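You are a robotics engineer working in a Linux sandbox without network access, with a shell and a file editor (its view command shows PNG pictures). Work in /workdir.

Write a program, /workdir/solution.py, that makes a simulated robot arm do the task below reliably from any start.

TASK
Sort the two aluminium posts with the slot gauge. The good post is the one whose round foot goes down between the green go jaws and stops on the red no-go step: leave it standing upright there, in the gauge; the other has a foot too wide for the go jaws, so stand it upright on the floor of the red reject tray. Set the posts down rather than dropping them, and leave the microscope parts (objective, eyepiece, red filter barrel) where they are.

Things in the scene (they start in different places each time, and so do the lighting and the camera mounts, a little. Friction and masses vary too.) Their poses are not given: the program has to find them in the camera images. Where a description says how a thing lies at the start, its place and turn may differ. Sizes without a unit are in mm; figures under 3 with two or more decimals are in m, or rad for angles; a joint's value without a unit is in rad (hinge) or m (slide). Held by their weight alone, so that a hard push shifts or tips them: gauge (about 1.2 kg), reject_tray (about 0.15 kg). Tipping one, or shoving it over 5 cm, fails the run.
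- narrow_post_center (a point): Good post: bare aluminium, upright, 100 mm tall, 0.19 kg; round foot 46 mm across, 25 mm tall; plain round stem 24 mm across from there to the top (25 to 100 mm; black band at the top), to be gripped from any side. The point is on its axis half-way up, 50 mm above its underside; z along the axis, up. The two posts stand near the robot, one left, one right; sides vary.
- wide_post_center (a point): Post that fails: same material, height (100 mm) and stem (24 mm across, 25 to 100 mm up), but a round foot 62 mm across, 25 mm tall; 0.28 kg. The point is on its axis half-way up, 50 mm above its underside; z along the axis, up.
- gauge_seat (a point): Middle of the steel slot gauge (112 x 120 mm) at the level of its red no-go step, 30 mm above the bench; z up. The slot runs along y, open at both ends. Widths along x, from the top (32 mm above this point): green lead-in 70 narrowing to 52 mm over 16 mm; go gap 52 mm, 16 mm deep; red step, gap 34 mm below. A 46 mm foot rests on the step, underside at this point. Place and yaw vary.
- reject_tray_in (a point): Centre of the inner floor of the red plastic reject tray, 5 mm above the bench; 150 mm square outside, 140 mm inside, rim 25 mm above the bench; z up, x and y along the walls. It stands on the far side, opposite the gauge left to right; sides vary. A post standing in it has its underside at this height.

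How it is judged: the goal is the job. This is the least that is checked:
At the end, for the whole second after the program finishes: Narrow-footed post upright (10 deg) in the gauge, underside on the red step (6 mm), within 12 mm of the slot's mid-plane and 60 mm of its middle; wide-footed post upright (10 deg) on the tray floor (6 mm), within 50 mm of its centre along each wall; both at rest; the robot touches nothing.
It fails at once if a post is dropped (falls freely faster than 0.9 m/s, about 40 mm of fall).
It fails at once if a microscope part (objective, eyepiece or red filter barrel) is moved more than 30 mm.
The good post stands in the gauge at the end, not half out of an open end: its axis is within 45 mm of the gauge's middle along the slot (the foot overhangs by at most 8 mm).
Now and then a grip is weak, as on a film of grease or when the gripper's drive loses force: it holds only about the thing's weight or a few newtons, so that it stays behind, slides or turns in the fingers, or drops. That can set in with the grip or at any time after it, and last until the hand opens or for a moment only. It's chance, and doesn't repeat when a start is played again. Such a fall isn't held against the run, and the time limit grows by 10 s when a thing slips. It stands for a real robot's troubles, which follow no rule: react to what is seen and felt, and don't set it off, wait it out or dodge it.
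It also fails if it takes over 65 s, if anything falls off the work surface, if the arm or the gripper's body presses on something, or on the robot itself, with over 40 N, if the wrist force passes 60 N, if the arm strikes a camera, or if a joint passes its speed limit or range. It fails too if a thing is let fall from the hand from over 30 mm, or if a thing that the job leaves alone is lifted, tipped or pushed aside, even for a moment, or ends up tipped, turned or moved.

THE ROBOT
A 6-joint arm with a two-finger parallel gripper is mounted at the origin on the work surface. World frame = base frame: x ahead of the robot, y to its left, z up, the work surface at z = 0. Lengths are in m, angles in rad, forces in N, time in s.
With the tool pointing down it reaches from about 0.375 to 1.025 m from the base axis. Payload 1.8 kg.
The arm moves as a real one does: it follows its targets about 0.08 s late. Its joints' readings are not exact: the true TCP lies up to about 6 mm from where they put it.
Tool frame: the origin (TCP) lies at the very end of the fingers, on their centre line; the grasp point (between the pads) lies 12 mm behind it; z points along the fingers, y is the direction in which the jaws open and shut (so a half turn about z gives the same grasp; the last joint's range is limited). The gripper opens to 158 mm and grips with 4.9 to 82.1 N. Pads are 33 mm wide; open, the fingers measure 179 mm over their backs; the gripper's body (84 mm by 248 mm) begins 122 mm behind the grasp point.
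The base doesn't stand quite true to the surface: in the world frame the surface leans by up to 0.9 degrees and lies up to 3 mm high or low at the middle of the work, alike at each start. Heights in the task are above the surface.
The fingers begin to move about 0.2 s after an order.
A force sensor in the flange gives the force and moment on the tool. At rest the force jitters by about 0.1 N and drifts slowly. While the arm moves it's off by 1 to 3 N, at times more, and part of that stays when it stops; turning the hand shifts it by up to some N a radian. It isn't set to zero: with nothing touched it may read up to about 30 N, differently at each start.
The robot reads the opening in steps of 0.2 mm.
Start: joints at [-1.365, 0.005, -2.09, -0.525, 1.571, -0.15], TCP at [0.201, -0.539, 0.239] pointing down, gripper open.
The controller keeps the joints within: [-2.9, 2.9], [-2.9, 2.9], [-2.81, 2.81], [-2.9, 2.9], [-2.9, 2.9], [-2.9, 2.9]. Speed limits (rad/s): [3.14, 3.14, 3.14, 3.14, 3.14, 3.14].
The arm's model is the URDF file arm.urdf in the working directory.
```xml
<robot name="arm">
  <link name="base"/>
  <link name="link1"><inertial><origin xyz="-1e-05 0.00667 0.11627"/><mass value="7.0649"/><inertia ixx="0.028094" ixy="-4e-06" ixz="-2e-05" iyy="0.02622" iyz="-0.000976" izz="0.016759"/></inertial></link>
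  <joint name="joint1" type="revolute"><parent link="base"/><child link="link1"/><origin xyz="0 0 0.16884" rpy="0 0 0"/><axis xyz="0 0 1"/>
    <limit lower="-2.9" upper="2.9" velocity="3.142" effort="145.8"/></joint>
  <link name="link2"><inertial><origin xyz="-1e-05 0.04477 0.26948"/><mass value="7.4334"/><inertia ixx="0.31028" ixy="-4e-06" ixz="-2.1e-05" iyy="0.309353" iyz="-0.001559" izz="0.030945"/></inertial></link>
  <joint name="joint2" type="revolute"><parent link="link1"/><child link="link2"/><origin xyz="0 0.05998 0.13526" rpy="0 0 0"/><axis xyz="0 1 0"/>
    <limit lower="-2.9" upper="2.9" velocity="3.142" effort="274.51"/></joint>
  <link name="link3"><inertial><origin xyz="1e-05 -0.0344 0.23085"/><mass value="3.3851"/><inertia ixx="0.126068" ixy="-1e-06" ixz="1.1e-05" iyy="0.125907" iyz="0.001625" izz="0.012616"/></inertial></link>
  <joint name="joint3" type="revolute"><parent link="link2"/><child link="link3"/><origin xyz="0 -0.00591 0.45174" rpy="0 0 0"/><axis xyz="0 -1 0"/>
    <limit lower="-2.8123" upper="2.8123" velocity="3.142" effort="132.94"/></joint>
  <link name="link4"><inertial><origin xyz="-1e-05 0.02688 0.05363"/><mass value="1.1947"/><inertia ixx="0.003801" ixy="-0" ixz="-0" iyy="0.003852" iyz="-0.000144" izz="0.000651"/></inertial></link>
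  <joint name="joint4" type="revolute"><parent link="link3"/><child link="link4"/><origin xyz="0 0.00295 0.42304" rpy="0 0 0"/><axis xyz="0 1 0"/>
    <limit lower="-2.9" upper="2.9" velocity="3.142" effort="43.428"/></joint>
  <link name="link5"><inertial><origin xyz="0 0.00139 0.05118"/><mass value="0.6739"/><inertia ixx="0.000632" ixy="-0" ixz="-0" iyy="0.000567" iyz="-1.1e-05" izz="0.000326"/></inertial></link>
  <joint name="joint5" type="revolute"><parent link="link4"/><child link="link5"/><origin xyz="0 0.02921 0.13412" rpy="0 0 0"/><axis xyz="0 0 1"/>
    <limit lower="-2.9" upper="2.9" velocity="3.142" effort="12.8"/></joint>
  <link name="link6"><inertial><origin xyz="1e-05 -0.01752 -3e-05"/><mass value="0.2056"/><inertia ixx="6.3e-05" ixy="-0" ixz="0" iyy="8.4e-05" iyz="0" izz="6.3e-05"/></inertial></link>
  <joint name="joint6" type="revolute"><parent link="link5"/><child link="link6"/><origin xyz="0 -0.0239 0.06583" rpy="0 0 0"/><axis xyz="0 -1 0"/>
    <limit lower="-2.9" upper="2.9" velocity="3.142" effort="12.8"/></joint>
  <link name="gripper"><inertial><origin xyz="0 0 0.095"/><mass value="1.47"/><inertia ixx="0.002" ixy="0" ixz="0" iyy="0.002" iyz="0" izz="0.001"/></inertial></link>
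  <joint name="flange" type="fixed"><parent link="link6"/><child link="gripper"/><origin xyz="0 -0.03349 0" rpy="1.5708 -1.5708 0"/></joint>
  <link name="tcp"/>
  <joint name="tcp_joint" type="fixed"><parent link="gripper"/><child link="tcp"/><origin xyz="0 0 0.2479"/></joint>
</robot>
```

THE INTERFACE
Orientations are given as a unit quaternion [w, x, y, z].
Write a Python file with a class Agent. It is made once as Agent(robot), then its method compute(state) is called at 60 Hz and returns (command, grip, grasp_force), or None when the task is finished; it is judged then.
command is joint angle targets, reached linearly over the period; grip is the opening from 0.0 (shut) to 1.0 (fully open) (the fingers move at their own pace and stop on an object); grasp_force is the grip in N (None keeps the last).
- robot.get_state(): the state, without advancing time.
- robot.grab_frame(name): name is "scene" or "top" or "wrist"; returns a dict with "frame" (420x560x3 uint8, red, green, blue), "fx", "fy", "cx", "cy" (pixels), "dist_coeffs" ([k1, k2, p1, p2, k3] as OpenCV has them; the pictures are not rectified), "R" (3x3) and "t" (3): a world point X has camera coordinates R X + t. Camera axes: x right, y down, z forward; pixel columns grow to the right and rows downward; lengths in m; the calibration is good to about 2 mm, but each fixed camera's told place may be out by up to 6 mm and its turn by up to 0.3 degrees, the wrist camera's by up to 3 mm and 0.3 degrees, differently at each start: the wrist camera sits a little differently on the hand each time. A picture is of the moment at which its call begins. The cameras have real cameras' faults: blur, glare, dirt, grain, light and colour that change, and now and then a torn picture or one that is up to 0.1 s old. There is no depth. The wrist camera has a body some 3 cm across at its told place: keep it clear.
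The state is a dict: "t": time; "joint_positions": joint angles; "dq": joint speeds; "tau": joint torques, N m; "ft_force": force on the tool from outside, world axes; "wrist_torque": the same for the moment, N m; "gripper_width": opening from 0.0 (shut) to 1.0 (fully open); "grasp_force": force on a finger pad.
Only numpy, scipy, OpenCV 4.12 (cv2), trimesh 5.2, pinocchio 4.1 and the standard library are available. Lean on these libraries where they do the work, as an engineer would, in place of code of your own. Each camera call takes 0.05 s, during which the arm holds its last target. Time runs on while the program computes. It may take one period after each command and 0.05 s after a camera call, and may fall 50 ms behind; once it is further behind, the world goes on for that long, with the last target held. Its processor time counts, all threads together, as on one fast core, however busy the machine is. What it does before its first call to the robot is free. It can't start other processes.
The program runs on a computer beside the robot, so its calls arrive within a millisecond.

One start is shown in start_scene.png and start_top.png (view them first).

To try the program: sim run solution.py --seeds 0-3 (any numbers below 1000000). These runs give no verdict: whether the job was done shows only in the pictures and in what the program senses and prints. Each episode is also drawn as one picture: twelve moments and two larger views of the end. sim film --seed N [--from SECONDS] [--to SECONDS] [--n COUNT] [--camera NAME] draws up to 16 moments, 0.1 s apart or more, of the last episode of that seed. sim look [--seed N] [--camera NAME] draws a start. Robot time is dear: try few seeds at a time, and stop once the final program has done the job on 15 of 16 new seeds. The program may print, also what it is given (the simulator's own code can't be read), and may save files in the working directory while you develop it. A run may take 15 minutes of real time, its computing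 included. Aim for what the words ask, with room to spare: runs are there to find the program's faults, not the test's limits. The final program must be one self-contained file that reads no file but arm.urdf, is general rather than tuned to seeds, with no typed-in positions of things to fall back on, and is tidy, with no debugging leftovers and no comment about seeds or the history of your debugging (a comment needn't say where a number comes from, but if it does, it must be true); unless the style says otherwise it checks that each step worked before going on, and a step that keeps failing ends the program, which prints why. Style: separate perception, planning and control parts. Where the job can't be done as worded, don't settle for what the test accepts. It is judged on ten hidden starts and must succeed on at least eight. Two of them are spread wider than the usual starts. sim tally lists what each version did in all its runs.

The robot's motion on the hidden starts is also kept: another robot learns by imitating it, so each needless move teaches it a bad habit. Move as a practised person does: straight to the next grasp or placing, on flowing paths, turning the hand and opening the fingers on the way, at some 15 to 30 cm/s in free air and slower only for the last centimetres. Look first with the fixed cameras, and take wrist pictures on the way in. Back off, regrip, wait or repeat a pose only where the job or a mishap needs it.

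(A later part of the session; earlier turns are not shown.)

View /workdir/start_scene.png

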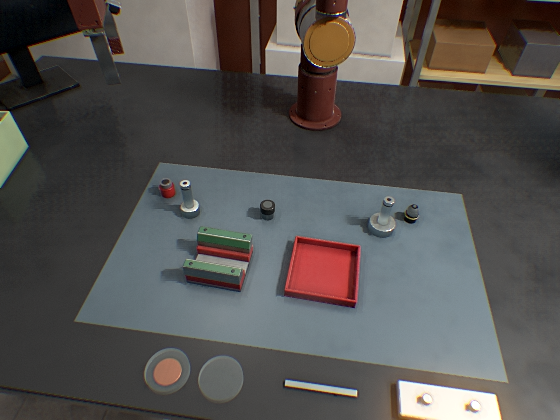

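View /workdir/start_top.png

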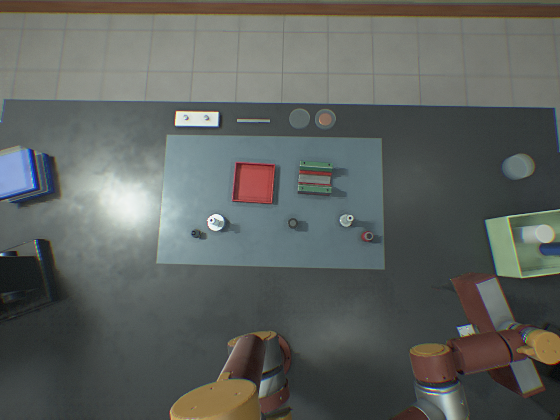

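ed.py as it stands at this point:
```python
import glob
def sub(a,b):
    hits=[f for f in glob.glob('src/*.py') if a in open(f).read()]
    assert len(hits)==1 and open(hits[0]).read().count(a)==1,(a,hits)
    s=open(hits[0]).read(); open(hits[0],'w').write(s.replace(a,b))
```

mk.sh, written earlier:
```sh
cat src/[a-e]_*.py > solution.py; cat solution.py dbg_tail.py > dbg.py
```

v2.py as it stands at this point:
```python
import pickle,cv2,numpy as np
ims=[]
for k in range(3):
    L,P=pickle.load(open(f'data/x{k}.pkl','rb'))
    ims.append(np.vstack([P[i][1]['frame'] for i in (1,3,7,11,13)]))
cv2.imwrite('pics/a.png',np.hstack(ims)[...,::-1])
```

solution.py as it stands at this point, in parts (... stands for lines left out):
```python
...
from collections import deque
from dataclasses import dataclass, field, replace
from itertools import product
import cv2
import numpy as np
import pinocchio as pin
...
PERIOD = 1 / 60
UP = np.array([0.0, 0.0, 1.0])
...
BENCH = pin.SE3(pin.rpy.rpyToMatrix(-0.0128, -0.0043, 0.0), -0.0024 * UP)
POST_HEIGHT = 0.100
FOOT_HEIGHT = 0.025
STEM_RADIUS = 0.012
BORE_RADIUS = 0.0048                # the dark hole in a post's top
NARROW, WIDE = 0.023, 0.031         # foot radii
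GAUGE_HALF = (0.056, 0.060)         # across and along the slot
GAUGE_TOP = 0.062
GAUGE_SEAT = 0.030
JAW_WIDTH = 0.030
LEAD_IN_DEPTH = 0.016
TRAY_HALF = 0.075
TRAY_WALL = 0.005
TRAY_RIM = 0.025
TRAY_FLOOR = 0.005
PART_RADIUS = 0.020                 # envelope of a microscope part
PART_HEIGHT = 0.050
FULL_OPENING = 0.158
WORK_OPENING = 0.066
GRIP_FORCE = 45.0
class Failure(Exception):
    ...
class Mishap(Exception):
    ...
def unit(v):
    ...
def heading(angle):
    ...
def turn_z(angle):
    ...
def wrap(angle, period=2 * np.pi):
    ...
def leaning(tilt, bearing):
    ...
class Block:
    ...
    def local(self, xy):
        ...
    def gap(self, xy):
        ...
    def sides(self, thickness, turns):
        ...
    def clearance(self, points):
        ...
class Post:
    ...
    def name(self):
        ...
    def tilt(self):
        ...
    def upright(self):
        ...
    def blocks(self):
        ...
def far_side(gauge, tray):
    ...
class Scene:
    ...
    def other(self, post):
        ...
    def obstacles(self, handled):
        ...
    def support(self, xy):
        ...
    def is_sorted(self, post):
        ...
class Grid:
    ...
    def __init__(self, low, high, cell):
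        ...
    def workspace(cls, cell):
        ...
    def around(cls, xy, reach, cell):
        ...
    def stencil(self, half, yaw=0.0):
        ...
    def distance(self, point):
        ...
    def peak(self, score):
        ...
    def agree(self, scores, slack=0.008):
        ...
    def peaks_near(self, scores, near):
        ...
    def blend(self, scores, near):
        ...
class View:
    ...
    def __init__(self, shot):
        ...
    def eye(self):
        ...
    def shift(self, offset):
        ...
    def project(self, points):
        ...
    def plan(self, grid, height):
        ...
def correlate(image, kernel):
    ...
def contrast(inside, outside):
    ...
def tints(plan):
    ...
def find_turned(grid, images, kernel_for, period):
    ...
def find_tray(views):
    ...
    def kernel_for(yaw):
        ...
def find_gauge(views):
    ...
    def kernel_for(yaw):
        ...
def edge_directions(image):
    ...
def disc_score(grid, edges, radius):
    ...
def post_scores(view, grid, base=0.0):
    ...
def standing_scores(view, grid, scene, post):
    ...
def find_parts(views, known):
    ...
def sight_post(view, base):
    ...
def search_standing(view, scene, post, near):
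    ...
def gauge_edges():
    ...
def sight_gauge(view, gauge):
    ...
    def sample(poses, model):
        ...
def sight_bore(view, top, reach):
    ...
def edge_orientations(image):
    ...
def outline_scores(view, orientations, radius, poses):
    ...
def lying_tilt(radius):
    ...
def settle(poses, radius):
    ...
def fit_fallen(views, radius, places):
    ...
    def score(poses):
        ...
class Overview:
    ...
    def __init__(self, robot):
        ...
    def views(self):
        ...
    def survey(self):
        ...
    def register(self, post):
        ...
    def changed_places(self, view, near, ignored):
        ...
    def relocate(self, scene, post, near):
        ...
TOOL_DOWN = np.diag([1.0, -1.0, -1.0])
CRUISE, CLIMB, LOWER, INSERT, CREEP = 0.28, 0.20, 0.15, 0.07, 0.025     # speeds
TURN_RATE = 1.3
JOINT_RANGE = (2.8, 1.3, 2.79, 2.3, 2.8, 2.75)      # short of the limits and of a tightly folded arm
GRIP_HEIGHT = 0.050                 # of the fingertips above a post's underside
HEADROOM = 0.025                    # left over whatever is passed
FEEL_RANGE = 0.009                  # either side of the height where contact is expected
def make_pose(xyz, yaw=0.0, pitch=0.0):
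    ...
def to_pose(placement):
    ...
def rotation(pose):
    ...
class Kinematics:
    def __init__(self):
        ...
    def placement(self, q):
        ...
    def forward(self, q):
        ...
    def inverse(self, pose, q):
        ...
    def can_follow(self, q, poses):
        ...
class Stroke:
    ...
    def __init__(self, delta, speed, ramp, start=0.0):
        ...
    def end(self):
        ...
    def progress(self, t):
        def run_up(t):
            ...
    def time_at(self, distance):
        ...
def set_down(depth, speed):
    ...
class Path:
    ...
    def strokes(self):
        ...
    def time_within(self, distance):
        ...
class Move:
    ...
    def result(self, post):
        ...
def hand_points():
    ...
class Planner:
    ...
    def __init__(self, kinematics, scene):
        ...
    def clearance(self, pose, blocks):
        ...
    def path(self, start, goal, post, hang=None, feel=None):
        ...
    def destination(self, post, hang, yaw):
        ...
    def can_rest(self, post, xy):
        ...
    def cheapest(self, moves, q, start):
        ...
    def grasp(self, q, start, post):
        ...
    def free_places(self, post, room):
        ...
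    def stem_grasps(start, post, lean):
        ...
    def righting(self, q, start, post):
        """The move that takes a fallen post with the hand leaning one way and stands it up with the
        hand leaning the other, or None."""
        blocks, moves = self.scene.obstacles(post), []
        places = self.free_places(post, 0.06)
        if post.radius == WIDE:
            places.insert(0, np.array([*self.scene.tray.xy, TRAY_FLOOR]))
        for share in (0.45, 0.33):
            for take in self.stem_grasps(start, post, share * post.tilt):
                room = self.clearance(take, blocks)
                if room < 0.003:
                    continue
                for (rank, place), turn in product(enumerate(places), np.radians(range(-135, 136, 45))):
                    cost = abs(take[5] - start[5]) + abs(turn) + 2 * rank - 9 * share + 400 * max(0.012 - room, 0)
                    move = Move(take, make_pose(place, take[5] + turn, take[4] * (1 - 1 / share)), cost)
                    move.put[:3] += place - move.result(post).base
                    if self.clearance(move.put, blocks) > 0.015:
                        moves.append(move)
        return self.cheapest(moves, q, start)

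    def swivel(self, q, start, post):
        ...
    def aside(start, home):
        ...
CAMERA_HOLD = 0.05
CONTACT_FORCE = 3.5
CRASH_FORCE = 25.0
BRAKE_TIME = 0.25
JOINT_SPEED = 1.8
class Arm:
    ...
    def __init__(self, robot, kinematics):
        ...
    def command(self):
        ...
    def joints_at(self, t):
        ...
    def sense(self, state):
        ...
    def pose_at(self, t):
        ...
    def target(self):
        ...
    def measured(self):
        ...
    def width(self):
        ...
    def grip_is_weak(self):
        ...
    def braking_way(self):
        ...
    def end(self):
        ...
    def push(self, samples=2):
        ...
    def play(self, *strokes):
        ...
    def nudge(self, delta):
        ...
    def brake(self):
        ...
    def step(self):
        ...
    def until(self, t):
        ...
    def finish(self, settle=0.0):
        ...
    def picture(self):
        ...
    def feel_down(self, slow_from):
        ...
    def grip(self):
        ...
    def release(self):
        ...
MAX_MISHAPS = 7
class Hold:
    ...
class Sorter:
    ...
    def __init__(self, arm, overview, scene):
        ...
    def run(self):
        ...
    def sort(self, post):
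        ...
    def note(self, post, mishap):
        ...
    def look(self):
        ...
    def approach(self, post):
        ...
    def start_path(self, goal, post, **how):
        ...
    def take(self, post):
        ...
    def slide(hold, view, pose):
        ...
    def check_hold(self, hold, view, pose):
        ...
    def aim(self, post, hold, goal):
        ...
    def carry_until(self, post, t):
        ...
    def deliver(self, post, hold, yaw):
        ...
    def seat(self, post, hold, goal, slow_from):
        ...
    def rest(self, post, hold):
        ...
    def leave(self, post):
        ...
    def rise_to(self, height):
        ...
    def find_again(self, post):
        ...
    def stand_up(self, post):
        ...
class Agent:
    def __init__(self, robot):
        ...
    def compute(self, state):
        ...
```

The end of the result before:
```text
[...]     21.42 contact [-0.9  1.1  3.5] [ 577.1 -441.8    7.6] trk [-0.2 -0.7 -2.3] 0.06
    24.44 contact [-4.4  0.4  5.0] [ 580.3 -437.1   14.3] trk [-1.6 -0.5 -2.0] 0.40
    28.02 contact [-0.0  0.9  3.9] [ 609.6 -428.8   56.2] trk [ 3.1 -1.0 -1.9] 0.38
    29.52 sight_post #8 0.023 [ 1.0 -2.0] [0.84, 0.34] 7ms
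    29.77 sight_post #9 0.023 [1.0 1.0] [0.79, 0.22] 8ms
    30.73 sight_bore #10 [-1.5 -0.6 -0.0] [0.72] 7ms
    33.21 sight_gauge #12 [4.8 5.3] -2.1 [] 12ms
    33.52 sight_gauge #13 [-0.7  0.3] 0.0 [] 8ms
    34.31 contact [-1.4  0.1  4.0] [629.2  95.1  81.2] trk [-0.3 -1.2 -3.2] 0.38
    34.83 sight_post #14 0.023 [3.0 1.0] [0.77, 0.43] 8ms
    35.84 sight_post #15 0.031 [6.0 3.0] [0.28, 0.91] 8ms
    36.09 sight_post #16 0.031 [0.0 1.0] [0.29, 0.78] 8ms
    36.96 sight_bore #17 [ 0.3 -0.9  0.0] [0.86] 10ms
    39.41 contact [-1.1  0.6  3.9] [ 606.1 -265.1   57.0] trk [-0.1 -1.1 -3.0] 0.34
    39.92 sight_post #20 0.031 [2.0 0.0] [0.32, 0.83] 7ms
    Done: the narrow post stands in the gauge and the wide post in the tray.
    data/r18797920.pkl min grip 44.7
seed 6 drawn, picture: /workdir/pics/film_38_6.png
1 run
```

```bash
cd /workdir; sh mk.sh; wc -l solution.py; awk 'length>112{print FILENAME": "FNR": "length}' solution.py; python - <<'E'
import re
s=open('solution.py').read()
for n in set(re.findall(r'def (\w+)',s)+re.findall(r'\b[A-Z_]{4,}\b',s)):
    if len(re.findall(r'\b'+n+r'\b',s))<2: print('unused',n)
E
sed -n '/= control$/,$p' solution.py
```

```text
1304 solution.py
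solution.py: 794: 114
unused LOCAL_WORLD_ALIGNED
unused compute
# ===================================================================== control
# Whatever takes time is a generator that yields once per control period.

CAMERA_HOLD = 0.05
CONTACT_FORCE = 3.5
CRASH_FORCE = 25.0
BRAKE_TIME = 0.25
JOINT_SPEED = 1.8


class Arm:
    """Plays strokes, works the gripper and watches the force sensor."""

    def __init__(self, robot, kinematics):
        self.robot, self.kinematics = robot, kinematics
        view = View(robot.grab_frame("wrist"))
        self.state = robot.get_state()
        self.q = np.array(self.state["joint_positions"], float)
        self.tcp_in_camera = pin.SE3(view.R, view.t) * kinematics.placement(self.q)
        self.anchor = kinematics.forward(self.q)
        self.strokes = []
        self.clock = 0.0
        self.lead = 0.0
        self.opening = FULL_OPENING
        self.holding = False
        self.squeeze = deque([0.0], maxlen=3)
        self.forces = deque([np.array(self.state["ft_force"])] * 24, maxlen=24)

    def command(self):
        """The order for the coming period. The path's clock waits for a long computation, and runs
        slower where a joint would otherwise be too fast."""
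        interval = min(self.robot.get_state()["t"] - self.state["t"], CAMERA_HOLD) + PERIOD
        now, later = (self.joints_at(self.clock + dt) for dt in (0.0, interval))
        self.clock += interval / max(np.abs(later - now).max() / (JOINT_SPEED * interval), 1.0)
        self.q = self.joints_at(self.clock + self.lead)
        return self.q, self.opening / FULL_OPENING, GRIP_FORCE

    def joints_at(self, t):
        q = self.kinematics.inverse(self.pose_at(t), self.q)
        if q is None:
            raise Failure("the path leaves the arm's reach")
        return q

    def sense(self, state):
        self.state = state
        self.squeeze.append(state["grasp_force"])
        self.forces.append(np.array(state["ft_force"]))

    def pose_at(self, t):
        return self.anchor + sum(s.delta * s.progress(t) for s in self.strokes)

    @property
    def target(self):
        return self.pose_at(self.clock)

    @property
    def measured(self):
        return self.kinematics.forward(np.array(self.state["joint_positions"], float))

    @property
    def width(self):
        return self.state["gripper_width"] * FULL_OPENING

    @property
    def grip_is_weak(self):
        return max(self.squeeze) < 0.75 * GRIP_FORCE

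    @property
    def braking_way(self):
        return (self.pose_at(self.clock + PERIOD) - self.target) / PERIOD * BRAKE_TIME / 2

    @property
    def end(self):
        return max((s.end for s in self.strokes), default=self.clock)

    def push(self, samples=2):
        """The force that has just come onto the tool; the sensor's bias and drift cancel."""
        forces = np.array(self.forces)
        return forces[-samples:].mean(axis=0) - np.median(forces[:14], axis=0)

    def play(self, *strokes):
        """Add strokes to the motion; their times become clock times."""
        self.anchor = self.anchor + sum(s.delta for s in self.strokes if s.end <= self.clock)
        self.strokes = [s for s in self.strokes if s.end > self.clock]
        for stroke in strokes:
            stroke.start += self.clock
            self.strokes.append(stroke)

    def nudge(self, delta):
        """Blend a correction into the motion."""
        self.play(Stroke(delta, 0.1, 1.0 if np.linalg.norm(delta[:3]) < 0.015 else 0.3))

    def brake(self):
        """Replace the motion by a smooth stop: the second half of a stroke at the present speed."""
        stop = Stroke(2 * self.braking_way, CRUISE, BRAKE_TIME, self.clock - BRAKE_TIME)
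        stop.span = stop.ramp = BRAKE_TIME
        self.anchor, self.strokes = self.target - stop.delta / 2, [stop]

    def step(self):
        """Let one period pass, then check that the load is still held and nothing was hit."""
        yield
        if self.holding and self.width < STEM_RADIUS * 1.4:
            self.holding = False
            self.brake()
            raise Mishap("it slipped out of the fingers")
        push = self.push(4)
        if np.linalg.norm(push) > CRASH_FORCE:
            self.anchor, self.strokes = np.concatenate([self.measured[:3], self.target[3:]]), []
            self.forces.extend([self.forces[-1]] * self.forces.maxlen)
            self.nudge(make_pose(0.005 * unit(push)))
            for _ in range(self.forces.maxlen * 2):
                yield
            raise Mishap("the hand ran into something")

    def until(self, t):
        while self.clock < t:
            yield from self.step()

    def finish(self, settle=0.0):
        yield from self.until(self.end + settle)

    def picture(self):
        """A wrist picture and the pose it is taken from. The arm holds its target meanwhile, so
        that target is taken from the middle of the hold."""
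        self.lead = CAMERA_HOLD / 2
        yield
        self.lead = 0.0
        view = View(self.robot.grab_frame("wrist"))
        return view, to_pose(pin.SE3(view.R, view.t).inverse() * self.tcp_in_camera)

    def feel_down(self, slow_from):
        """Go on until something bears the tool, and rest there; the force felt, or None."""
        while self.clock < self.end:
            yield from self.step()
            push = self.push()
            if push[2] > CONTACT_FORCE * (1 if self.clock > slow_from else 2):
                self.anchor, self.strokes = self.target, []
                self.play(Stroke(make_pose(UP * (self.measured[2] - 0.0005 - self.anchor[2])), CLIMB, 0.2))
                return push
        return None

    def grip(self):
        """Close on a stem and check that it is held."""
        self.opening = 0.0
        deadline, widths = self.clock + 1.2, deque(maxlen=4)
        while self.clock < deadline:
            yield
            widths.append(self.width)
            stalled = min(self.squeeze) > 0.5 and np.ptp(widths) < 0.0005
            if self.width < STEM_RADIUS or (stalled and self.width < 3 * STEM_RADIUS):
                break
        if abs(self.width - 2 * STEM_RADIUS) > 0.005:
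            raise Mishap(f"the fingers closed to {self.width * 1000:.0f} mm, not on the stem")
        self.holding = True

    def release(self):
        """Open, and go on as soon as the fingers stand clear of a stem."""
        self.opening, self.holding = WORK_OPENING, False
        deadline = self.clock + 2.0
        while self.width < 2 * STEM_RADIUS + 0.012:
            if self.clock > deadline:
                raise Failure("the gripper does not open")
            yield


# ======================================================================== task

MAX_MISHAPS = 7


@dataclass
class Hold:
    """How a post sits in the fingers."""
    height: float                   # of the TCP above its underside when it was gripped
    bore: np.ndarray = None         # where its bore was then, in the tool frame
    slid: float = 0.0               # how far it has slid down since


class Sorter:
    """The job, step by step, with a check after each step."""

    def __init__(self, arm, overview, scene):
        self.arm, self.overview, self.scene = arm, overview, scene
        self.planner = Planner(arm.kinematics, scene)
        self.home = arm.target
        self.mishaps = 0
        self.camera_error = np.zeros(3)     # of the wrist camera's told place, in the tool frame

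    def run(self):
        """The good post goes first, so that the gauge has passed it before the other is rejected."""
        waiting = list(self.scene.posts)
        while waiting:
            post = min(waiting, key=lambda p: p.radius)
            lost = False
            while lost or not self.scene.is_sorted(post):
                try:
                    if lost:
                        yield from self.find_again(post)
                        lost = False
                    elif post.upright:
                        yield from self.sort(post)
                    else:
                        yield from self.stand_up(post)
                except Mishap as mishap:
                    self.note(post, mishap)
                    lost = True
            waiting.remove(post)
        yield from self.arm.finish(0.1)
        print("Done: the narrow post stands in the gauge and the wide post in the tray.")

    def sort(self, post):
        yaw = yield from self.approach(post)
        hold = yield from self.take(post)
        while not (yield from self.deliver(post, hold, yaw)):
            self.note(post, "the grip went weak")
            yield from self.rest(post, hold)
            hold = yield from self.take(post)
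        yield from self.leave(post)

    def note(self, post, mishap):
        print(f"{post.name}: {mishap}")
        self.mishaps += 1
        if self.mishaps > MAX_MISHAPS:
            raise Failure(f"handling the {post.name} keeps going wrong")

    def look(self):
        view, pose = yield from self.arm.picture()
        view.shift(-rotation(pose) @ self.camera_error)
        return view, pose

    def approach(self, post):
        """Bring the open fingers round the stem, aiming by wrist pictures; the yaw to set it down at."""
        arm = self.arm
        move = self.planner.grasp(arm.q, arm.pose_at(arm.end), post)
        if move is None:
            raise Failure(f"there is no clear, reachable way to take the {post.name}")
        path = self.start_path(move.take, post)
        arm.opening = WORK_OPENING
        yield from arm.until(path.time_within(0.012))
        radii = []
        for _ in range(4):
            view, _ = yield from self.look()
            sighting = sight_post(view, post.base)
            if sighting:
                radius, xy = sighting
                radii.append(radius)
                error = np.array([*(xy - post.base[:2]), 0.0])
                post.base = post.base + error
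                arm.nudge(make_pose(error))
                if len(radii) > 1 and np.linalg.norm(error) < 0.005:
                    break
            yield from arm.until(arm.clock + 0.22)
        if not radii:
            raise Mishap("it is not where it was seen")
        if len(radii) > 1 and post.radius not in radii:
            other = self.scene.other(post)
            if self.scene.is_sorted(other):
                raise Mishap("its foot is not of the expected size")
            post.radius, other.radius = other.radius, post.radius
        self.overview.register(post)
        yield from arm.finish(-0.12)        # the fingers start later than the arm stops
        return move.put[5]

    def start_path(self, goal, post, **how):
        """Set off to a goal, flowing on from the end of the present motion."""
        arm = self.arm
        path = self.planner.path(arm.pose_at(arm.end), goal, post, **how)
        for stroke in path.strokes:
            stroke.start += max(arm.end - arm.clock - 0.35, 0)
        arm.play(*path.strokes)
        return path

    def take(self, post):
        """Grip the stem. The jaws centre it, so its bore shows the wrist camera's sideways error."""
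        yield from self.arm.grip()
        view, pose = yield from self.look()
        hold = Hold(self.arm.target[2] - post.base[2])
        bore = sight_bore(view, post.base + UP * POST_HEIGHT, 0.014)
        if bore is not None:
            x, y, z = rotation(pose).T @ (bore - pose[:3])
            if abs(self.camera_error[1] + y) < 0.005:
                self.camera_error[1] += y
                hold.bore = np.array([x, 0.0, z])
        return hold

    @staticmethod
    def slide(hold, view, pose):
        """How far the post has slid down in the fingers, from the line of sight to its bore."""
        if hold.bore is None:
            return hold.slid
        R = rotation(pose)
        bore = sight_bore(view, pose[:3] + R @ (hold.bore + (0.007, 0, 0)), 0.016)
        if bore is None:
            return hold.slid
        eye, ray = R.T @ (view.eye - pose[:3]), R.T @ (bore - view.eye)
        slid = eye[2] + ray[2] * (hold.bore[0] - eye[0]) / ray[0] - hold.bore[2]
        return float(np.clip(slid, 0, POST_HEIGHT - hold.height))

    def check_hold(self, hold, view, pose):
        """Carry the post higher by as much as it has slid down."""
        slid = self.slide(hold, view, pose)
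        if abs(slid - hold.slid) > 0.004:
            self.arm.play(Stroke(make_pose(UP * (slid - hold.slid)), CLIMB, 0.25))
            hold.slid = slid

    def aim(self, post, hold, goal):
        """Take a wrist picture and steer the goal by it; how far the slot's middle was off, or None."""
        view, pose = yield from self.look()
        self.check_hold(hold, view, pose)
        if post.radius == WIDE:
            return 0.0
        gauge = sight_gauge(view, self.scene.gauge)
        if gauge is None:
            return None
        self.scene.gauge = gauge
        error = self.planner.destination(post, hold.height, goal[5]) - goal
        goal += error
        self.arm.nudge(error)
        return abs(error[:3] @ heading(gauge.yaw))

    def carry_until(self, post, t):
        """Carry on to time t; False if the grip is felt to weaken where the post can be stood down."""
        arm = self.arm
        while arm.clock < t:
            yield from arm.step()
            if arm.grip_is_weak and self.planner.can_rest(post, (arm.target + arm.braking_way)[:2]):
                return False
        return True

    def deliver(self, post, hold, yaw):
        """Carry the post to its place and lower it until it stands there; False if cut short."""
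        arm, gauging = self.arm, post.radius == NARROW
        goal = self.planner.destination(post, hold.height, yaw)
        path = self.start_path(goal, post, hang=hold.height, feel=INSERT if gauging else LOWER)
        if not (yield from self.carry_until(post, max(path.time_within(0.16), path.rise.end - 0.15))):
            return False
        self.check_hold(hold, *(yield from self.look()))
        if not (yield from self.carry_until(post, path.time_within(0.012))):
            return False
        yield from self.aim(post, hold, goal)
        for _ in range(3 if gauging else 0):
            yield from arm.until(max(path.across.end + 0.05, arm.clock + 0.08))
            error = yield from self.aim(post, hold, goal)
            if error is not None and error < 0.002:
                break
        yield from self.seat(post, hold, goal, path.descent.end - 0.1)
        post.base = goal[:3] - UP * hold.height
        return True

    def seat(self, post, hold, goal, slow_from):
        """Lower to contact; if the foot catches on the way, ease off, aim anew and lower again.
        A post that is held too weakly to be felt landing is left to the check after letting go."""
        arm = self.arm
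        for _ in range(4):
            push = yield from arm.feel_down(slow_from)
            above = arm.measured[2] - goal[2]
            if above < FEEL_RANGE:
                return
            hold.slid = self.slide(hold, *(yield from self.look()))
            if push is not None:
                if above - hold.slid < FEEL_RANGE:
                    return
                arm.nudge(make_pose(UP * 0.006))
                yield from arm.finish(0.1)
                error = yield from self.aim(post, hold, goal)
                if post.radius == NARROW and (error is None or error < 0.0015):
                    across = heading(self.scene.gauge.yaw)
                    arm.nudge(make_pose(0.003 * np.sign(push @ across) * across))
                yield from arm.finish(0.2)
            depth = arm.target[2] - goal[2] + FEEL_RANGE
            arm.play(Stroke(make_pose(-UP * depth), CREEP, 0.2))
        raise Failure(f"the {post.name} does not go down to its place")

    def rest(self, post, hold):
        """Stop, stand the post on the bench below, and open the fingers round its stem."""
        arm = self.arm
        arm.brake()
        hold.slid = self.slide(hold, *(yield from self.look()))
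        stop = arm.pose_at(arm.end)
        post.base = np.array([*stop[:2], self.scene.support(stop[:2])])
        grip_level = post.base[2] + max(hold.height, GRIP_HEIGHT)
        descent, creep = set_down(stop[2] - grip_level - hold.slid - FEEL_RANGE / 2, INSERT)
        arm.play(descent, creep)
        yield from arm.feel_down(descent.end)
        yield from arm.release()
        excess = arm.pose_at(arm.end)[2] - grip_level
        if abs(excess) > 0.006:
            arm.nudge(make_pose(-UP * excess))
        yield from arm.finish()

    def leave(self, post):
        """Let go, rise clear of the stem and see on the way that the post stays standing."""
        arm = self.arm
        yield from arm.release()
        self.rise_to(post.base[2] + POST_HEIGHT + HEADROOM)
        for _ in range(4):
            yield from arm.until(arm.clock + 0.2)
            view, _ = yield from self.look()
            sighting = sight_post(view, post.base)
            if sighting and sighting[0] == post.radius:
                post.base[:2] = sighting[1]
                return
        raise Mishap("it is not standing where it was set down")

    def rise_to(self, height):
        climb = max(height - self.arm.pose_at(self.arm.end)[2], 0)
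        self.arm.play(Stroke(make_pose(UP * climb), CLIMB, 0.35))

    def find_again(self, post):
        """Find a lost post: with the wrist camera if it stands below, else with the fixed cameras."""
        arm = self.arm
        near = arm.measured[:2]
        if arm.holding:
            arm.play(Stroke(make_pose(-UP * arm.target[2]), 2 * CREEP, 0.3))
            yield from arm.feel_down(arm.clock + 0.3)
        yield from arm.release()
        self.rise_to(self.scene.support(near) + POST_HEIGHT + HEADROOM)
        yield from arm.finish(0.4)
        view, _ = yield from self.look()
        base = search_standing(view, self.scene, post, near)
        if base is not None:
            post.base, post.axis = base, UP
            return
        self.start_path(self.planner.aside(arm.target, self.home), post)
        yield from arm.finish(0.1)
        for _ in range(3):
            if self.overview.relocate(self.scene, post, near):
                return
            yield
        raise Failure(f"the {post.name} is lost from sight")

    def stand_up(self, post):
        """Pick up a fallen post and stand it on its foot, or else lay it so that this can be done."""
        arm = self.arm
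        start = arm.pose_at(arm.end)
        move = self.planner.righting(arm.q, start, post) or self.planner.swivel(arm.q, start, post)
        if move is None:
            raise Failure(f"there is no clear, reachable way to stand the fallen {post.name} up")
        result = move.result(post)
        path = self.start_path(move.take + make_pose(UP * FEEL_RANGE), post, feel=LOWER)
        yield from arm.until(path.across.end + 0.2)
        if (yield from arm.feel_down(path.descent.end)) is not None:
            arm.nudge(make_pose(UP * 0.003))
        yield from arm.grip()
        hang = max(move.put[2], 0.06)
        self.rise_to(GAUGE_TOP + HEADROOM + hang)
        path = self.start_path(move.put, post, hang=hang, feel=LOWER)
        yield from arm.until(path.across.end + 0.2)
        if (yield from arm.feel_down(path.descent.end)) is None:
            raise Mishap("it did not meet the bench")
        post.base, post.axis = result.base, result.axis
        yield from arm.release()
        self.rise_to(POST_HEIGHT + 2 * HEADROOM)
        if self.scene.is_sorted(post):
            yield from self.find_again(post)


class Agent:
    def __init__(self, robot):
        self.robot = robot
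        self.kinematics = Kinematics()
        self.arm = self.job = None

    def compute(self, state):
        try:
            if self.job is None:
                overview = Overview(self.robot)
                scene = overview.survey()
                self.arm = Arm(self.robot, self.kinematics)
                self.job = Sorter(self.arm, overview, scene).run()
            else:
                self.arm.sense(state)
            next(self.job)
            return self.arm.command()
        except StopIteration:
            return None
        except Failure as failure:
            print(f"Stopped: {failure}.")
            return None
```

```bash
cd /workdir; python - <<'E'
from ed import sub
sub('''cost = abs(take[5] - start[5]) + abs(turn) + 2 * rank - 9 * share + 400 * max(0.012 - room, 0)''','''cost = (abs(take[5] - start[5]) + abs(turn) + 2 * rank - 9 * share
                            + 400 * max(0.012 - room, 0))''')
sub("# the fingers start later than the arm stops","# a little early, as the fingers take a moment to start")
sub('''        self.play(Stroke(delta, 0.1, 1.0 if np.linalg.norm(delta[:3]) < 0.015 else 0.3))''','''        small = np.linalg.norm(delta[:3]) < 0.015
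        self.play(Stroke(delta, speed=0.1, ramp=1.0 if small else 0.3))''')
E
sh mk.sh; sim run solution.py --seeds 1000-1007 | tee f1.txt
cat > ends.py <<'E'
import sys,re,cv2,numpy as np
fs=re.findall(r'picture: (\S+)',open(sys.argv[1]).read()); ims=[]
for f in fs:
    im=cv2.imread(f); b=im[675:]
    ims.append(np.hstack([b[:,130:470],cv2.resize(im[525:655,930:1180],(760,b.shape[0]),interpolation=cv2.INTER_CUBIC)]))
cv2.imwrite('pics/a.png',np.vstack([np.hstack(ims[i:i+2]) for i in range(0,len(ims),2)]))
E
python ends.py f1.txt
```

View /workdir/pics/a.png

```text
seed 1000: ran (16.38 s, 0.27 s of it while the program computed)
  peaks (forces smoothed over 0.04 s; joint_speed as a share of its limit): {'wrist_N': 5.65, 'joint_speed': 0.34}
  printed:
    Done: the narrow post stands in the gauge and the wide post in the tray.
seed 1001: ran (13.77 s, 0.28 s of it while the program computed)
  peaks (forces smoothed over 0.04 s; joint_speed as a share of its limit): {'wrist_N': 5.54, 'joint_speed': 0.28}
  printed:
    Done: the narrow post stands in the gauge and the wide post in the tray.
seed 1002: ran (18.83 s, 0.27 s of it while the program computed)
  peaks (forces smoothed over 0.04 s; joint_speed as a share of its limit): {'wrist_N': 6.11, 'joint_speed': 0.31}
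  printed:
    wide post: the grip went weak
    Done: the narrow post stands in the gauge and the wide post in the tray.
seed 1003: ran (21.2 s, 0.28 s of it while the program computed)
  peaks (forces smoothed over 0.04 s; joint_speed as a share of its limit): {'wrist_N': 6.02, 'joint_speed': 0.3}
  printed:
    narrow post: the grip went weak
    narrow post: the grip went weak
    Done: the narrow post stands in the gauge and the wide post in the tray.
seed 1004: ran (15.47 s, 0.28 s of it while the program computed)
  peaks (forces smoothed over 0.04 s; joint_speed as a share of its limit): {'wrist_N': 6.28, 'joint_speed': 0.27}
  printed:
    Done: the narrow post stands in the gauge and the wide post in the tray.
seed 1005: ran (14.77 s, 0.26 s of it while the program computed)
  peaks (forces smoothed over 0.04 s; joint_speed as a share of its limit): {'wrist_N': 5.67, 'joint_speed': 0.25}
  printed:
    Done: the narrow post stands in the gauge and the wide post in the tray.
seed 1006: ran (16.55 s, 0.27 s of it while the program computed)
  peaks (forces smoothed over 0.04 s; joint_speed as a share of its limit): {'wrist_N': 5.72, 'joint_speed': 0.32}
  printed:
    Done: the narrow post stands in the gauge and the wide post in the tray.
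seed 1007: ran (14.59 s, 0.26 s of it while the program computed)
  peaks (forces smoothed over 0.04 s; joint_speed as a share of its limit): {'wrist_N': 7.05, 'joint_speed': 0.32}
  printed:
    Done: the narrow post stands in the gauge and the wide post in the tray.
seed 1000 drawn, picture: /workdir/pics/film_46_1000.png
seed 1001 drawn, picture: /workdir/pics/film_46_1001.png
seed 1002 drawn, picture: /workdir/pics/film_46_1002.png
seed 1003 drawn, picture: /workdir/pics/film_46_1003.png
seed 1004 drawn, picture: /workdir/pics/film_46_1004.png
seed 1005 drawn, picture: /workdir/pics/film_46_1005.png
seed 1006 drawn, picture: /workdir/pics/film_46_1006.png
seed 1007 drawn, picture: /workdir/pics/film_46_1007.png
8 run
```

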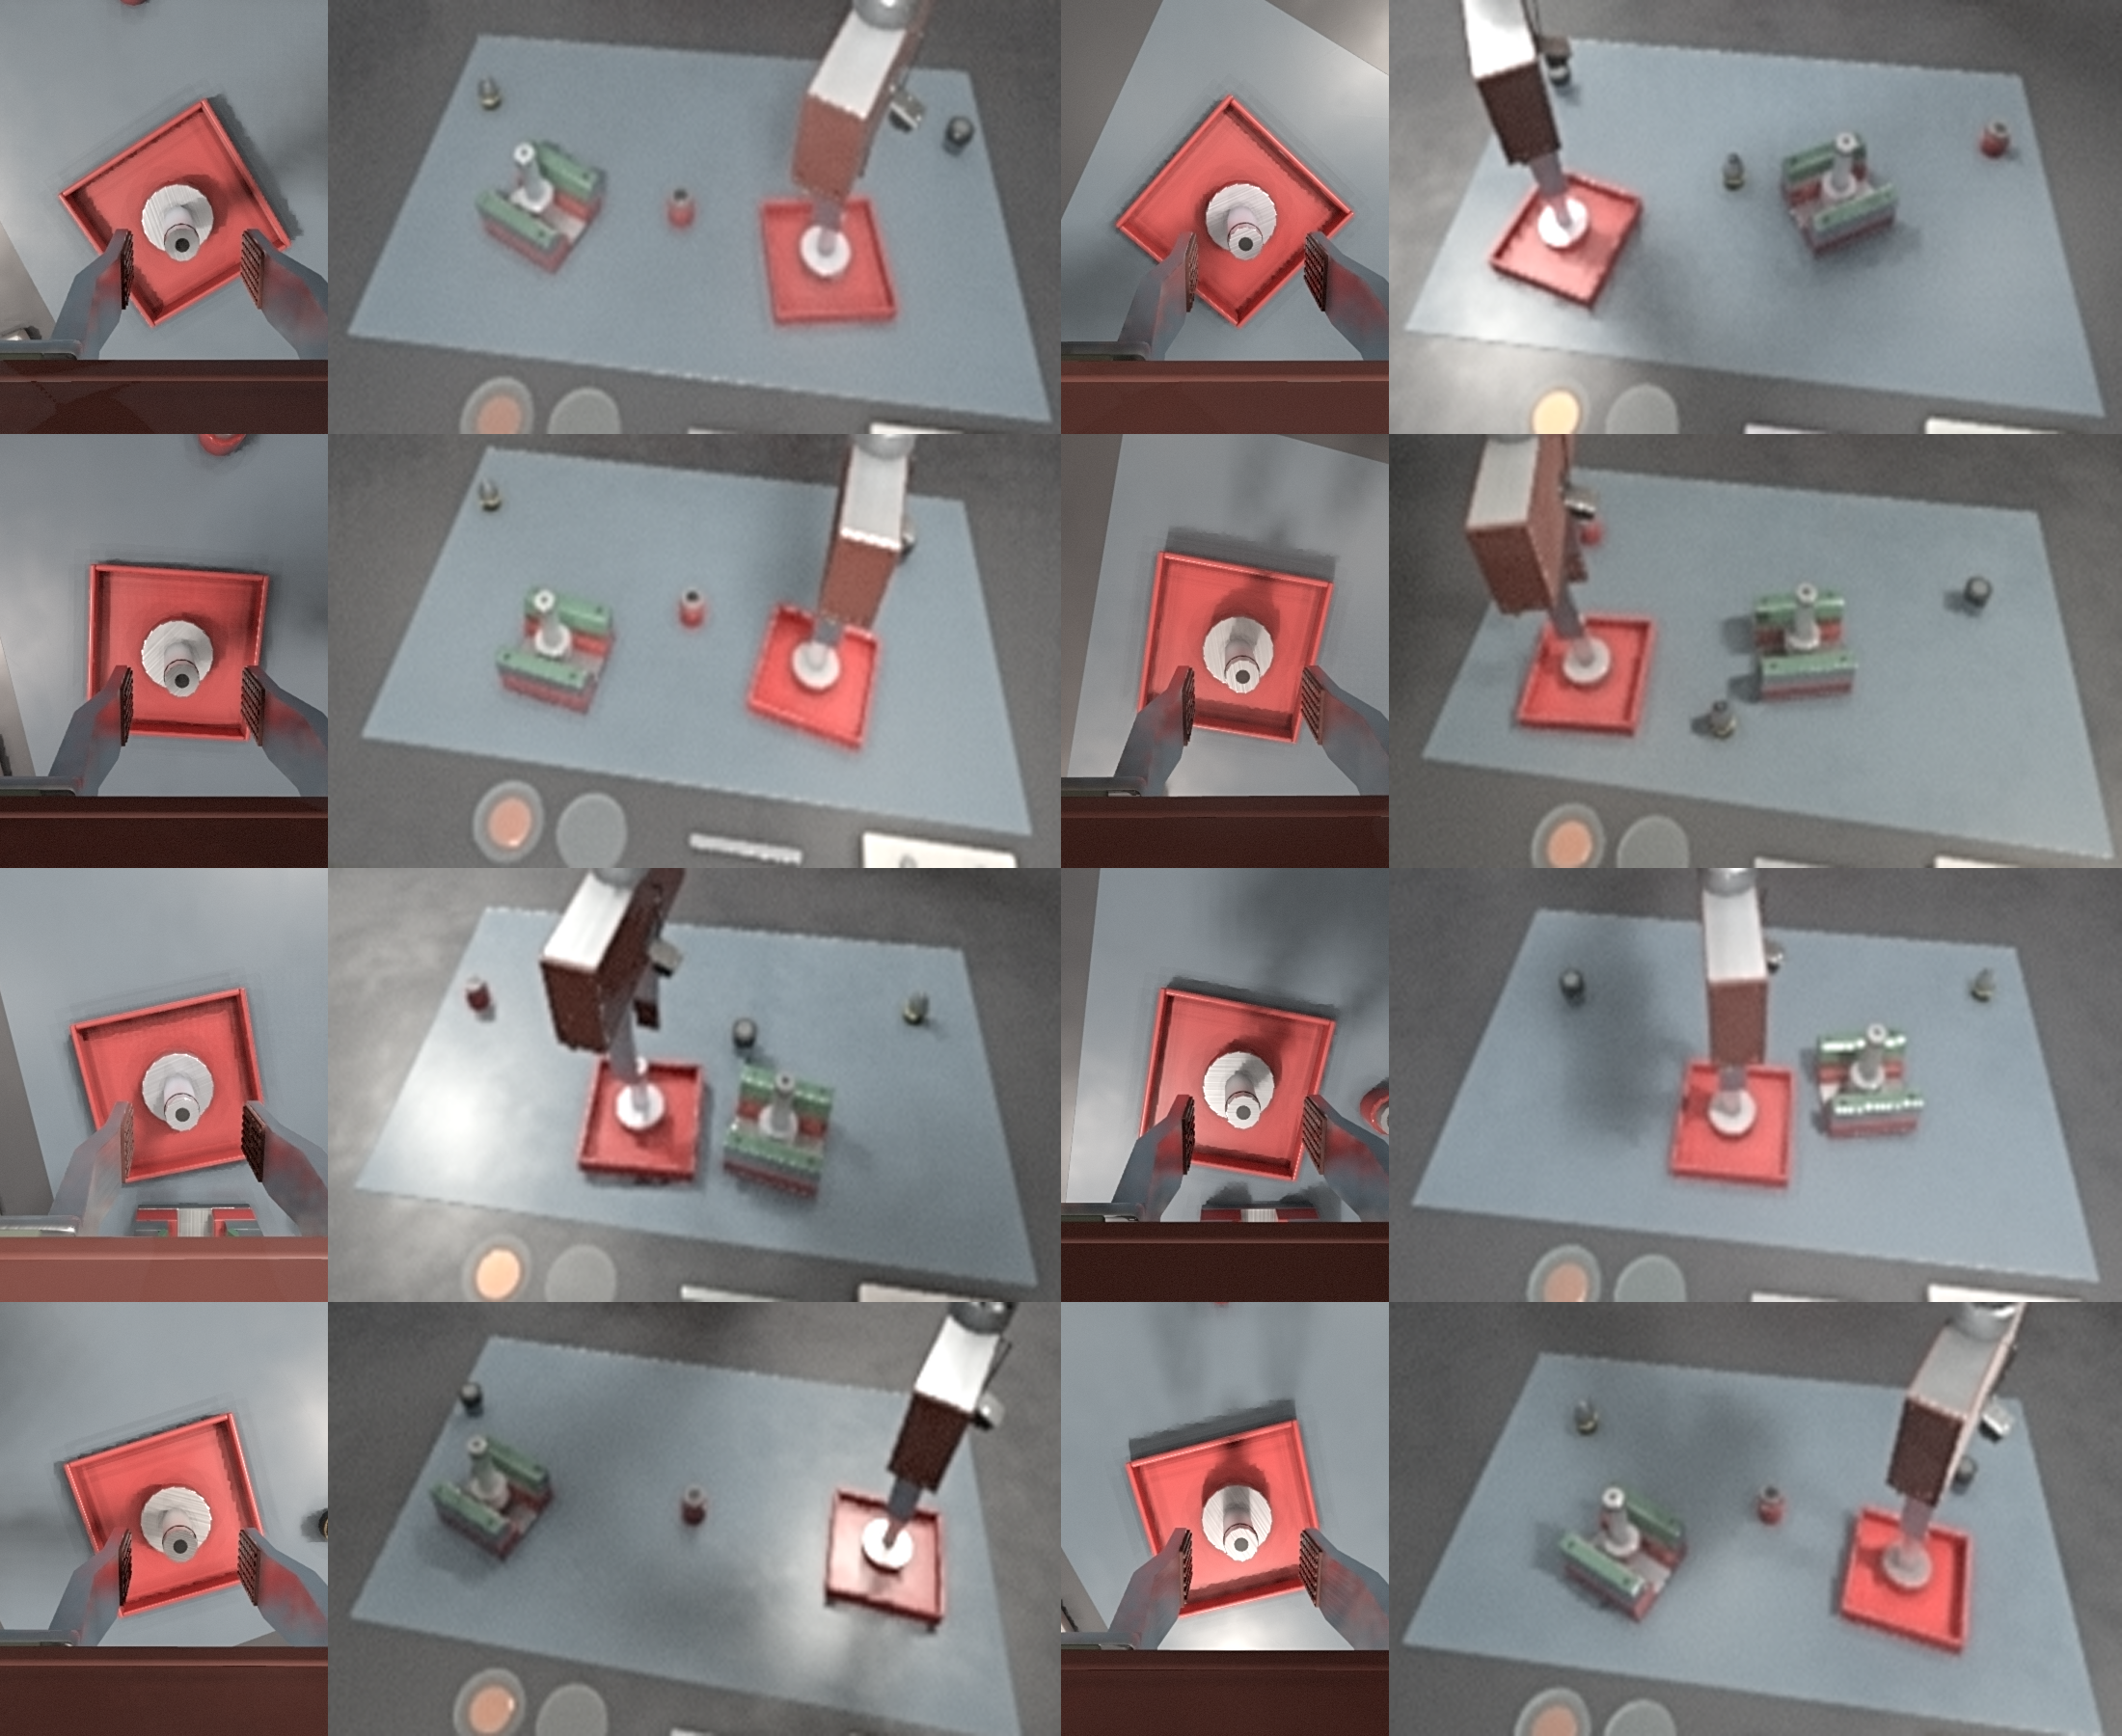

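```bash
cd /workdir; sim run solution.py --seeds 1008-1015 | tee f2.txt | grep -v drawn; python ends.py f2.txt; sim tally
```

View /workdir/pics/a.png

```text
seed 1008: ran (15.97 s, 0.26 s of it while the program computed)
  peaks (forces smoothed over 0.04 s; joint_speed as a share of its limit): {'wrist_N': 5.96, 'joint_speed': 0.25}
  printed:
    Done: the narrow post stands in the gauge and the wide post in the tray.
seed 1009: ran (19.31 s, 0.26 s of it while the program computed)
  peaks (forces smoothed over 0.04 s; joint_speed as a share of its limit): {'wrist_N': 7.98, 'joint_speed': 0.28}
  printed:
    narrow post: the grip went weak
    wide post: the grip went weak
    Done: the narrow post stands in the gauge and the wide post in the tray.
seed 1010: ran (15.69 s, 0.26 s of it while the program computed)
  peaks (forces smoothed over 0.04 s; joint_speed as a share of its limit): {'wrist_N': 6.58, 'joint_speed': 0.31}
  printed:
    Done: the narrow post stands in the gauge and the wide post in the tray.
seed 1011: ran (14.27 s, 0.27 s of it while the program computed)
  peaks (forces smoothed over 0.04 s; joint_speed as a share of its limit): {'wrist_N': 5.85, 'joint_speed': 0.33}
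  printed:
    Done: the narrow post stands in the gauge and the wide post in the tray.
seed 1012: ran (17.07 s, 0.25 s of it while the program computed)
  peaks (forces smoothed over 0.04 s; joint_speed as a share of its limit): {'wrist_N': 7.66, 'joint_speed': 0.27}
  printed:
    narrow post: the grip went weak
    Done: the narrow post stands in the gauge and the wide post in the tray.
seed 1013: ran (14.21 s, 0.26 s of it while the program computed)
  peaks (forces smoothed over 0.04 s; joint_speed as a share of its limit): {'wrist_N': 6.1, 'joint_speed': 0.33}
  printed:
    Done: the narrow post stands in the gauge and the wide post in the tray.
seed 1014: ran (13.34 s, 0.26 s of it while the program computed)
  peaks (forces smoothed over 0.04 s; joint_speed as a share of its limit): {'wrist_N': 7.37, 'joint_speed': 0.3}
  printed:
    Done: the narrow post stands in the gauge and the wide post in the tray.
seed 1015: ran (13.96 s, 0.26 s of it while the program computed)
  peaks (forces smoothed over 0.04 s; joint_speed as a share of its limit): {'wrist_N': 9.74, 'joint_speed': 0.33}
  printed:
    Done: the narrow post stands in the gauge and the wide post in the tray.
8 run
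versions 1-3: 20 runs
version 4, dbg.py: 8 runs, on seeds 4-11; peak wrist force 11 N, highest fall 0 mm, largest shift of a thing to be left alone 0 mm
version 5, fault.py: 1 runs, on seeds 10; peak wrist force 6 N, highest fall 0 mm, largest shift of a thing to be left alone 0 mm
version 6, fault.py: 1 runs, on seeds 7; peak wrist force 5 N, highest fall 0 mm, largest shift of a thing to be left alone 0 mm
version 7, fault.py: 1 runs, on seeds 7; peak wrist force 5 N, highest fall 0 mm, largest shift of a thing to be left alone 0 mm
version 8, fault.py: 1 runs, on seeds 7; peak wrist force 11 N, highest fall 0 mm, largest shift of a thing to be left alone 0 mm
version 9, fault.py: 1 runs, on seeds 5; peak wrist force 16 N, highest fall 0 mm, largest shift of a thing to be left alone 0 mm
version 10, fault.py: 1 runs, on seeds 9; peak wrist force 9 N, highest fall 0 mm, largest shift of a thing to be left alone 0 mm
version 11, fault.py: 1 runs, on seeds 1; peak wrist force 15 N, highest fall 20 mm, largest shift of a thing to be left alone 0 mm
version 12, fault.py: 1 runs, on seeds 1; peak wrist force 12 N, highest fall 19 mm, largest shift of a thing to be left alone 0 mm
version 13, fault.py: 1 runs, on seeds 4; peak wrist force 6 N, highest fall 36 mm, largest shift of a thing to be left alone 0 mm
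version 14, fault.py: 1 runs, on seeds 6; peak wrist force 17 N, highest fall 0 mm, largest shift of a thing to be left alone 0 mm
version 15, solution.py as it stands: 16 runs, on seeds 1000-1015; peak wrist force 10 N, highest fall 0 mm, largest shift of a thing to be left alone 0 mm
```

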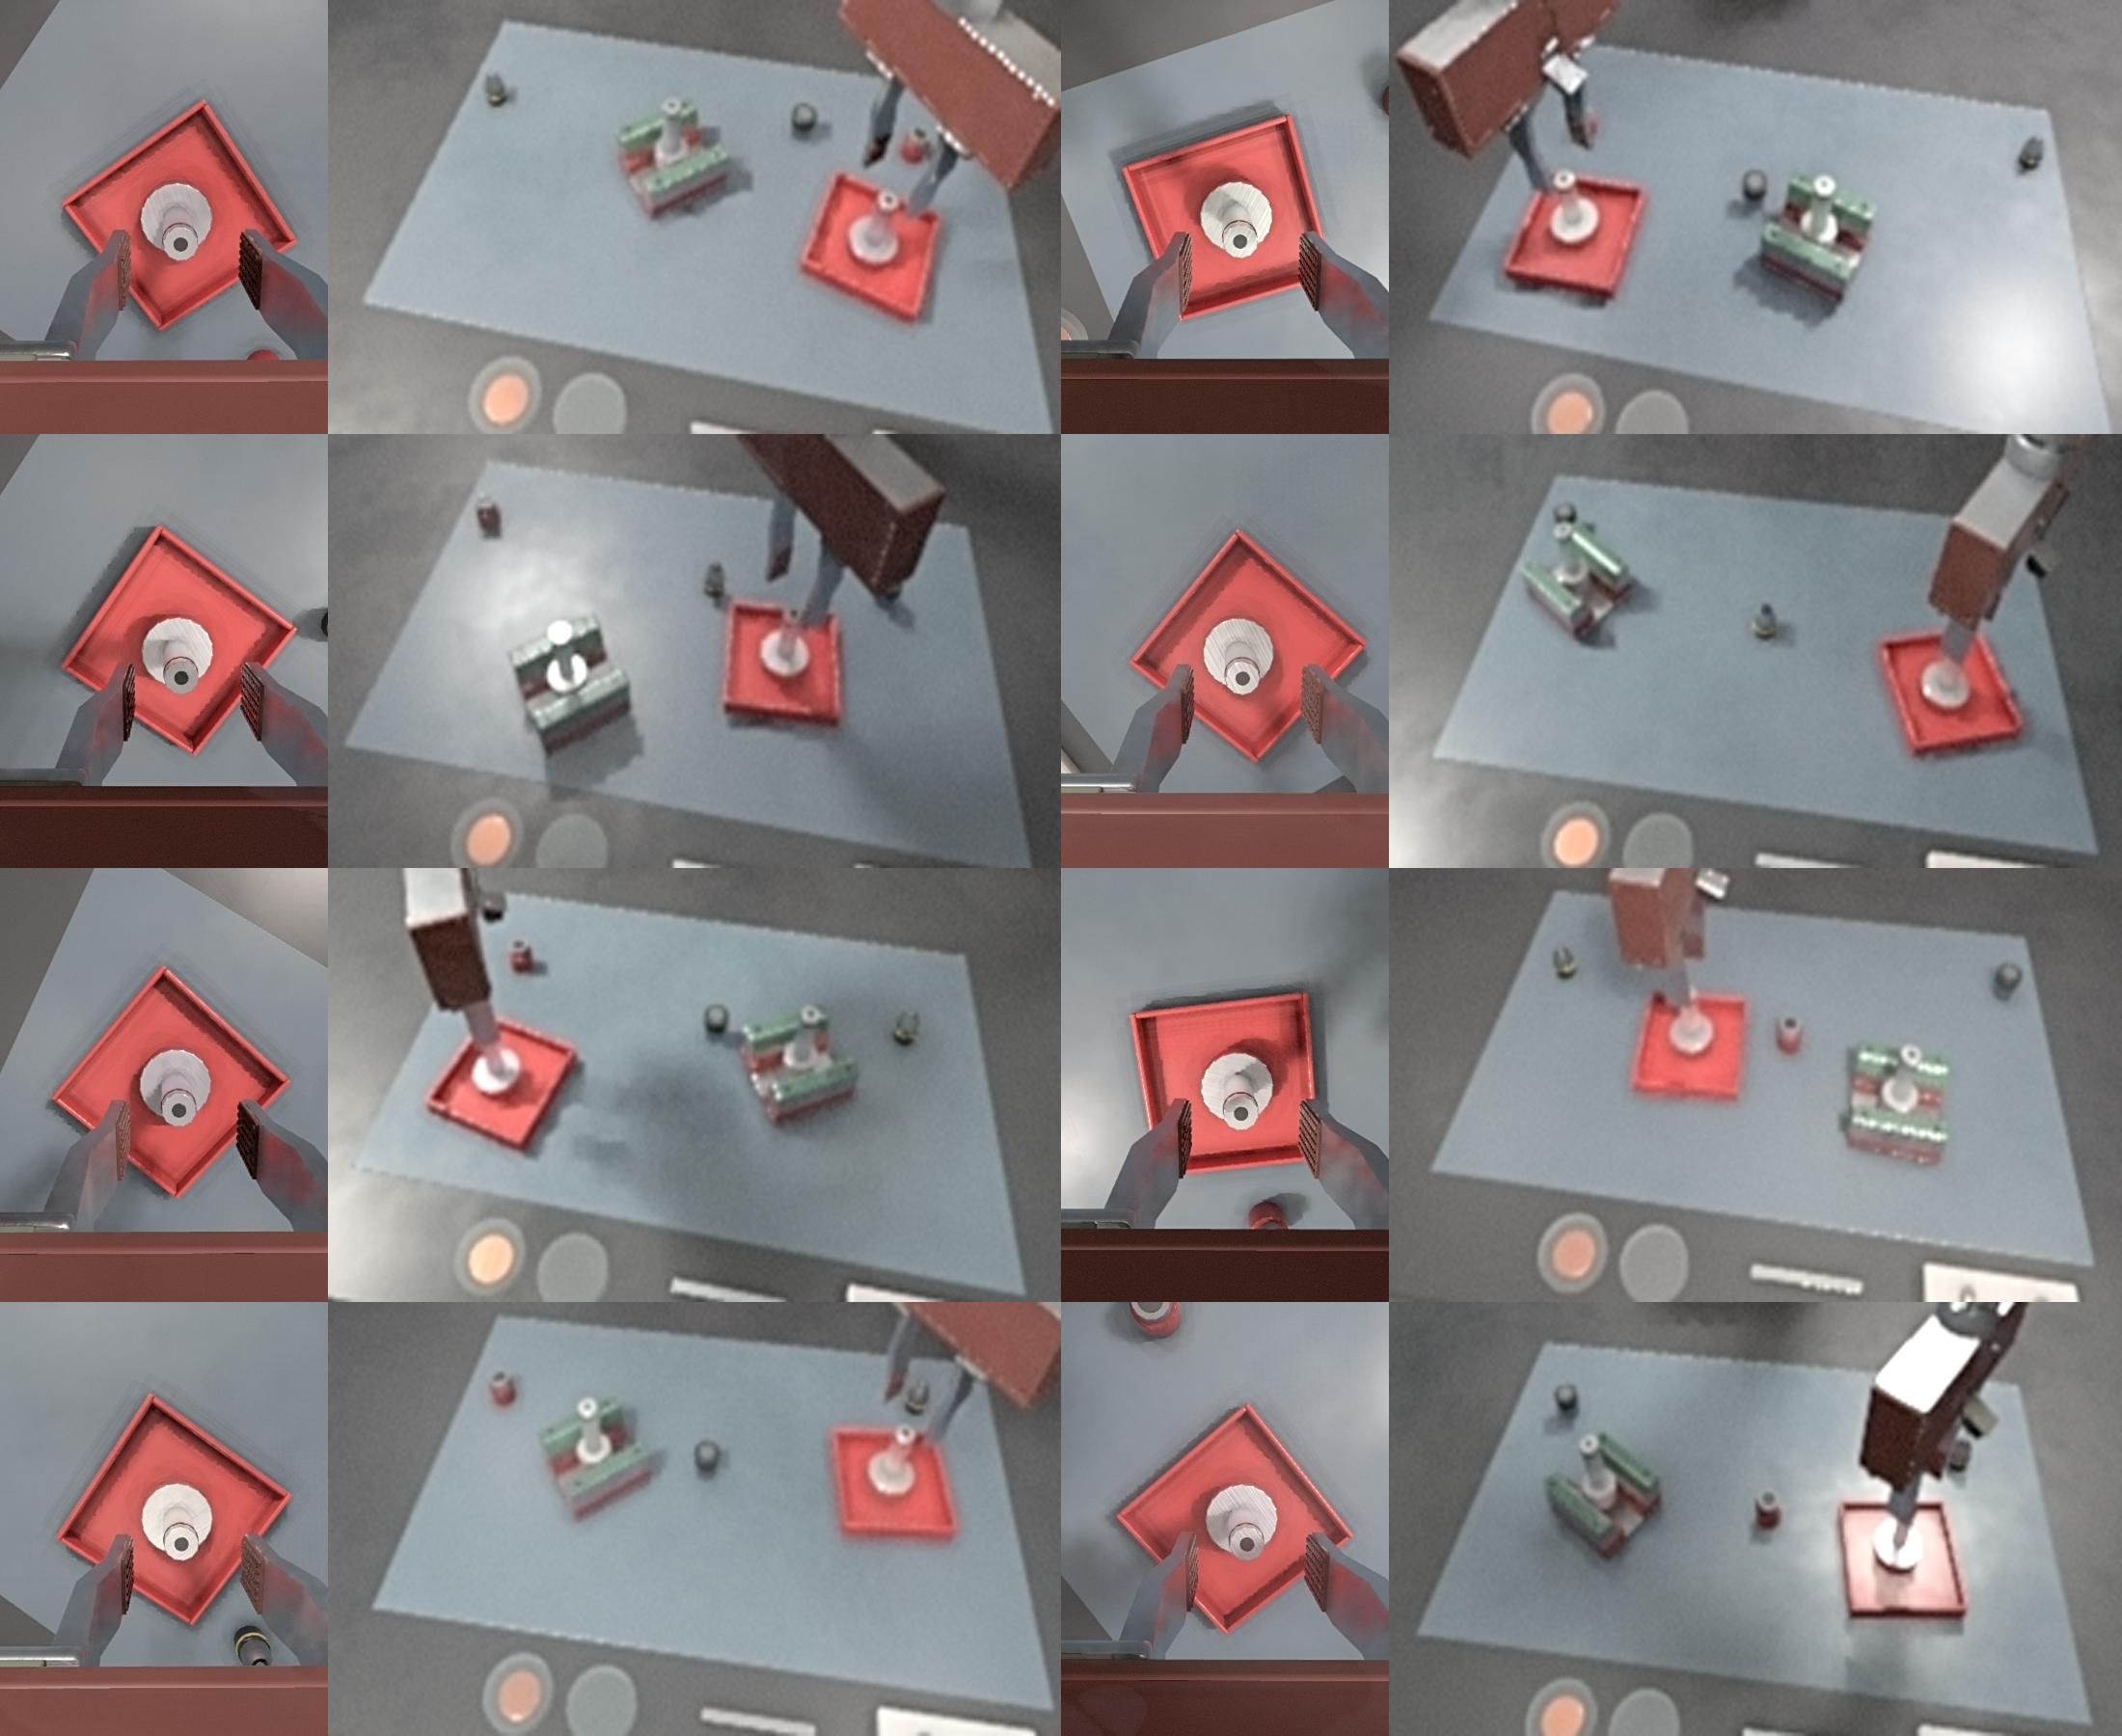

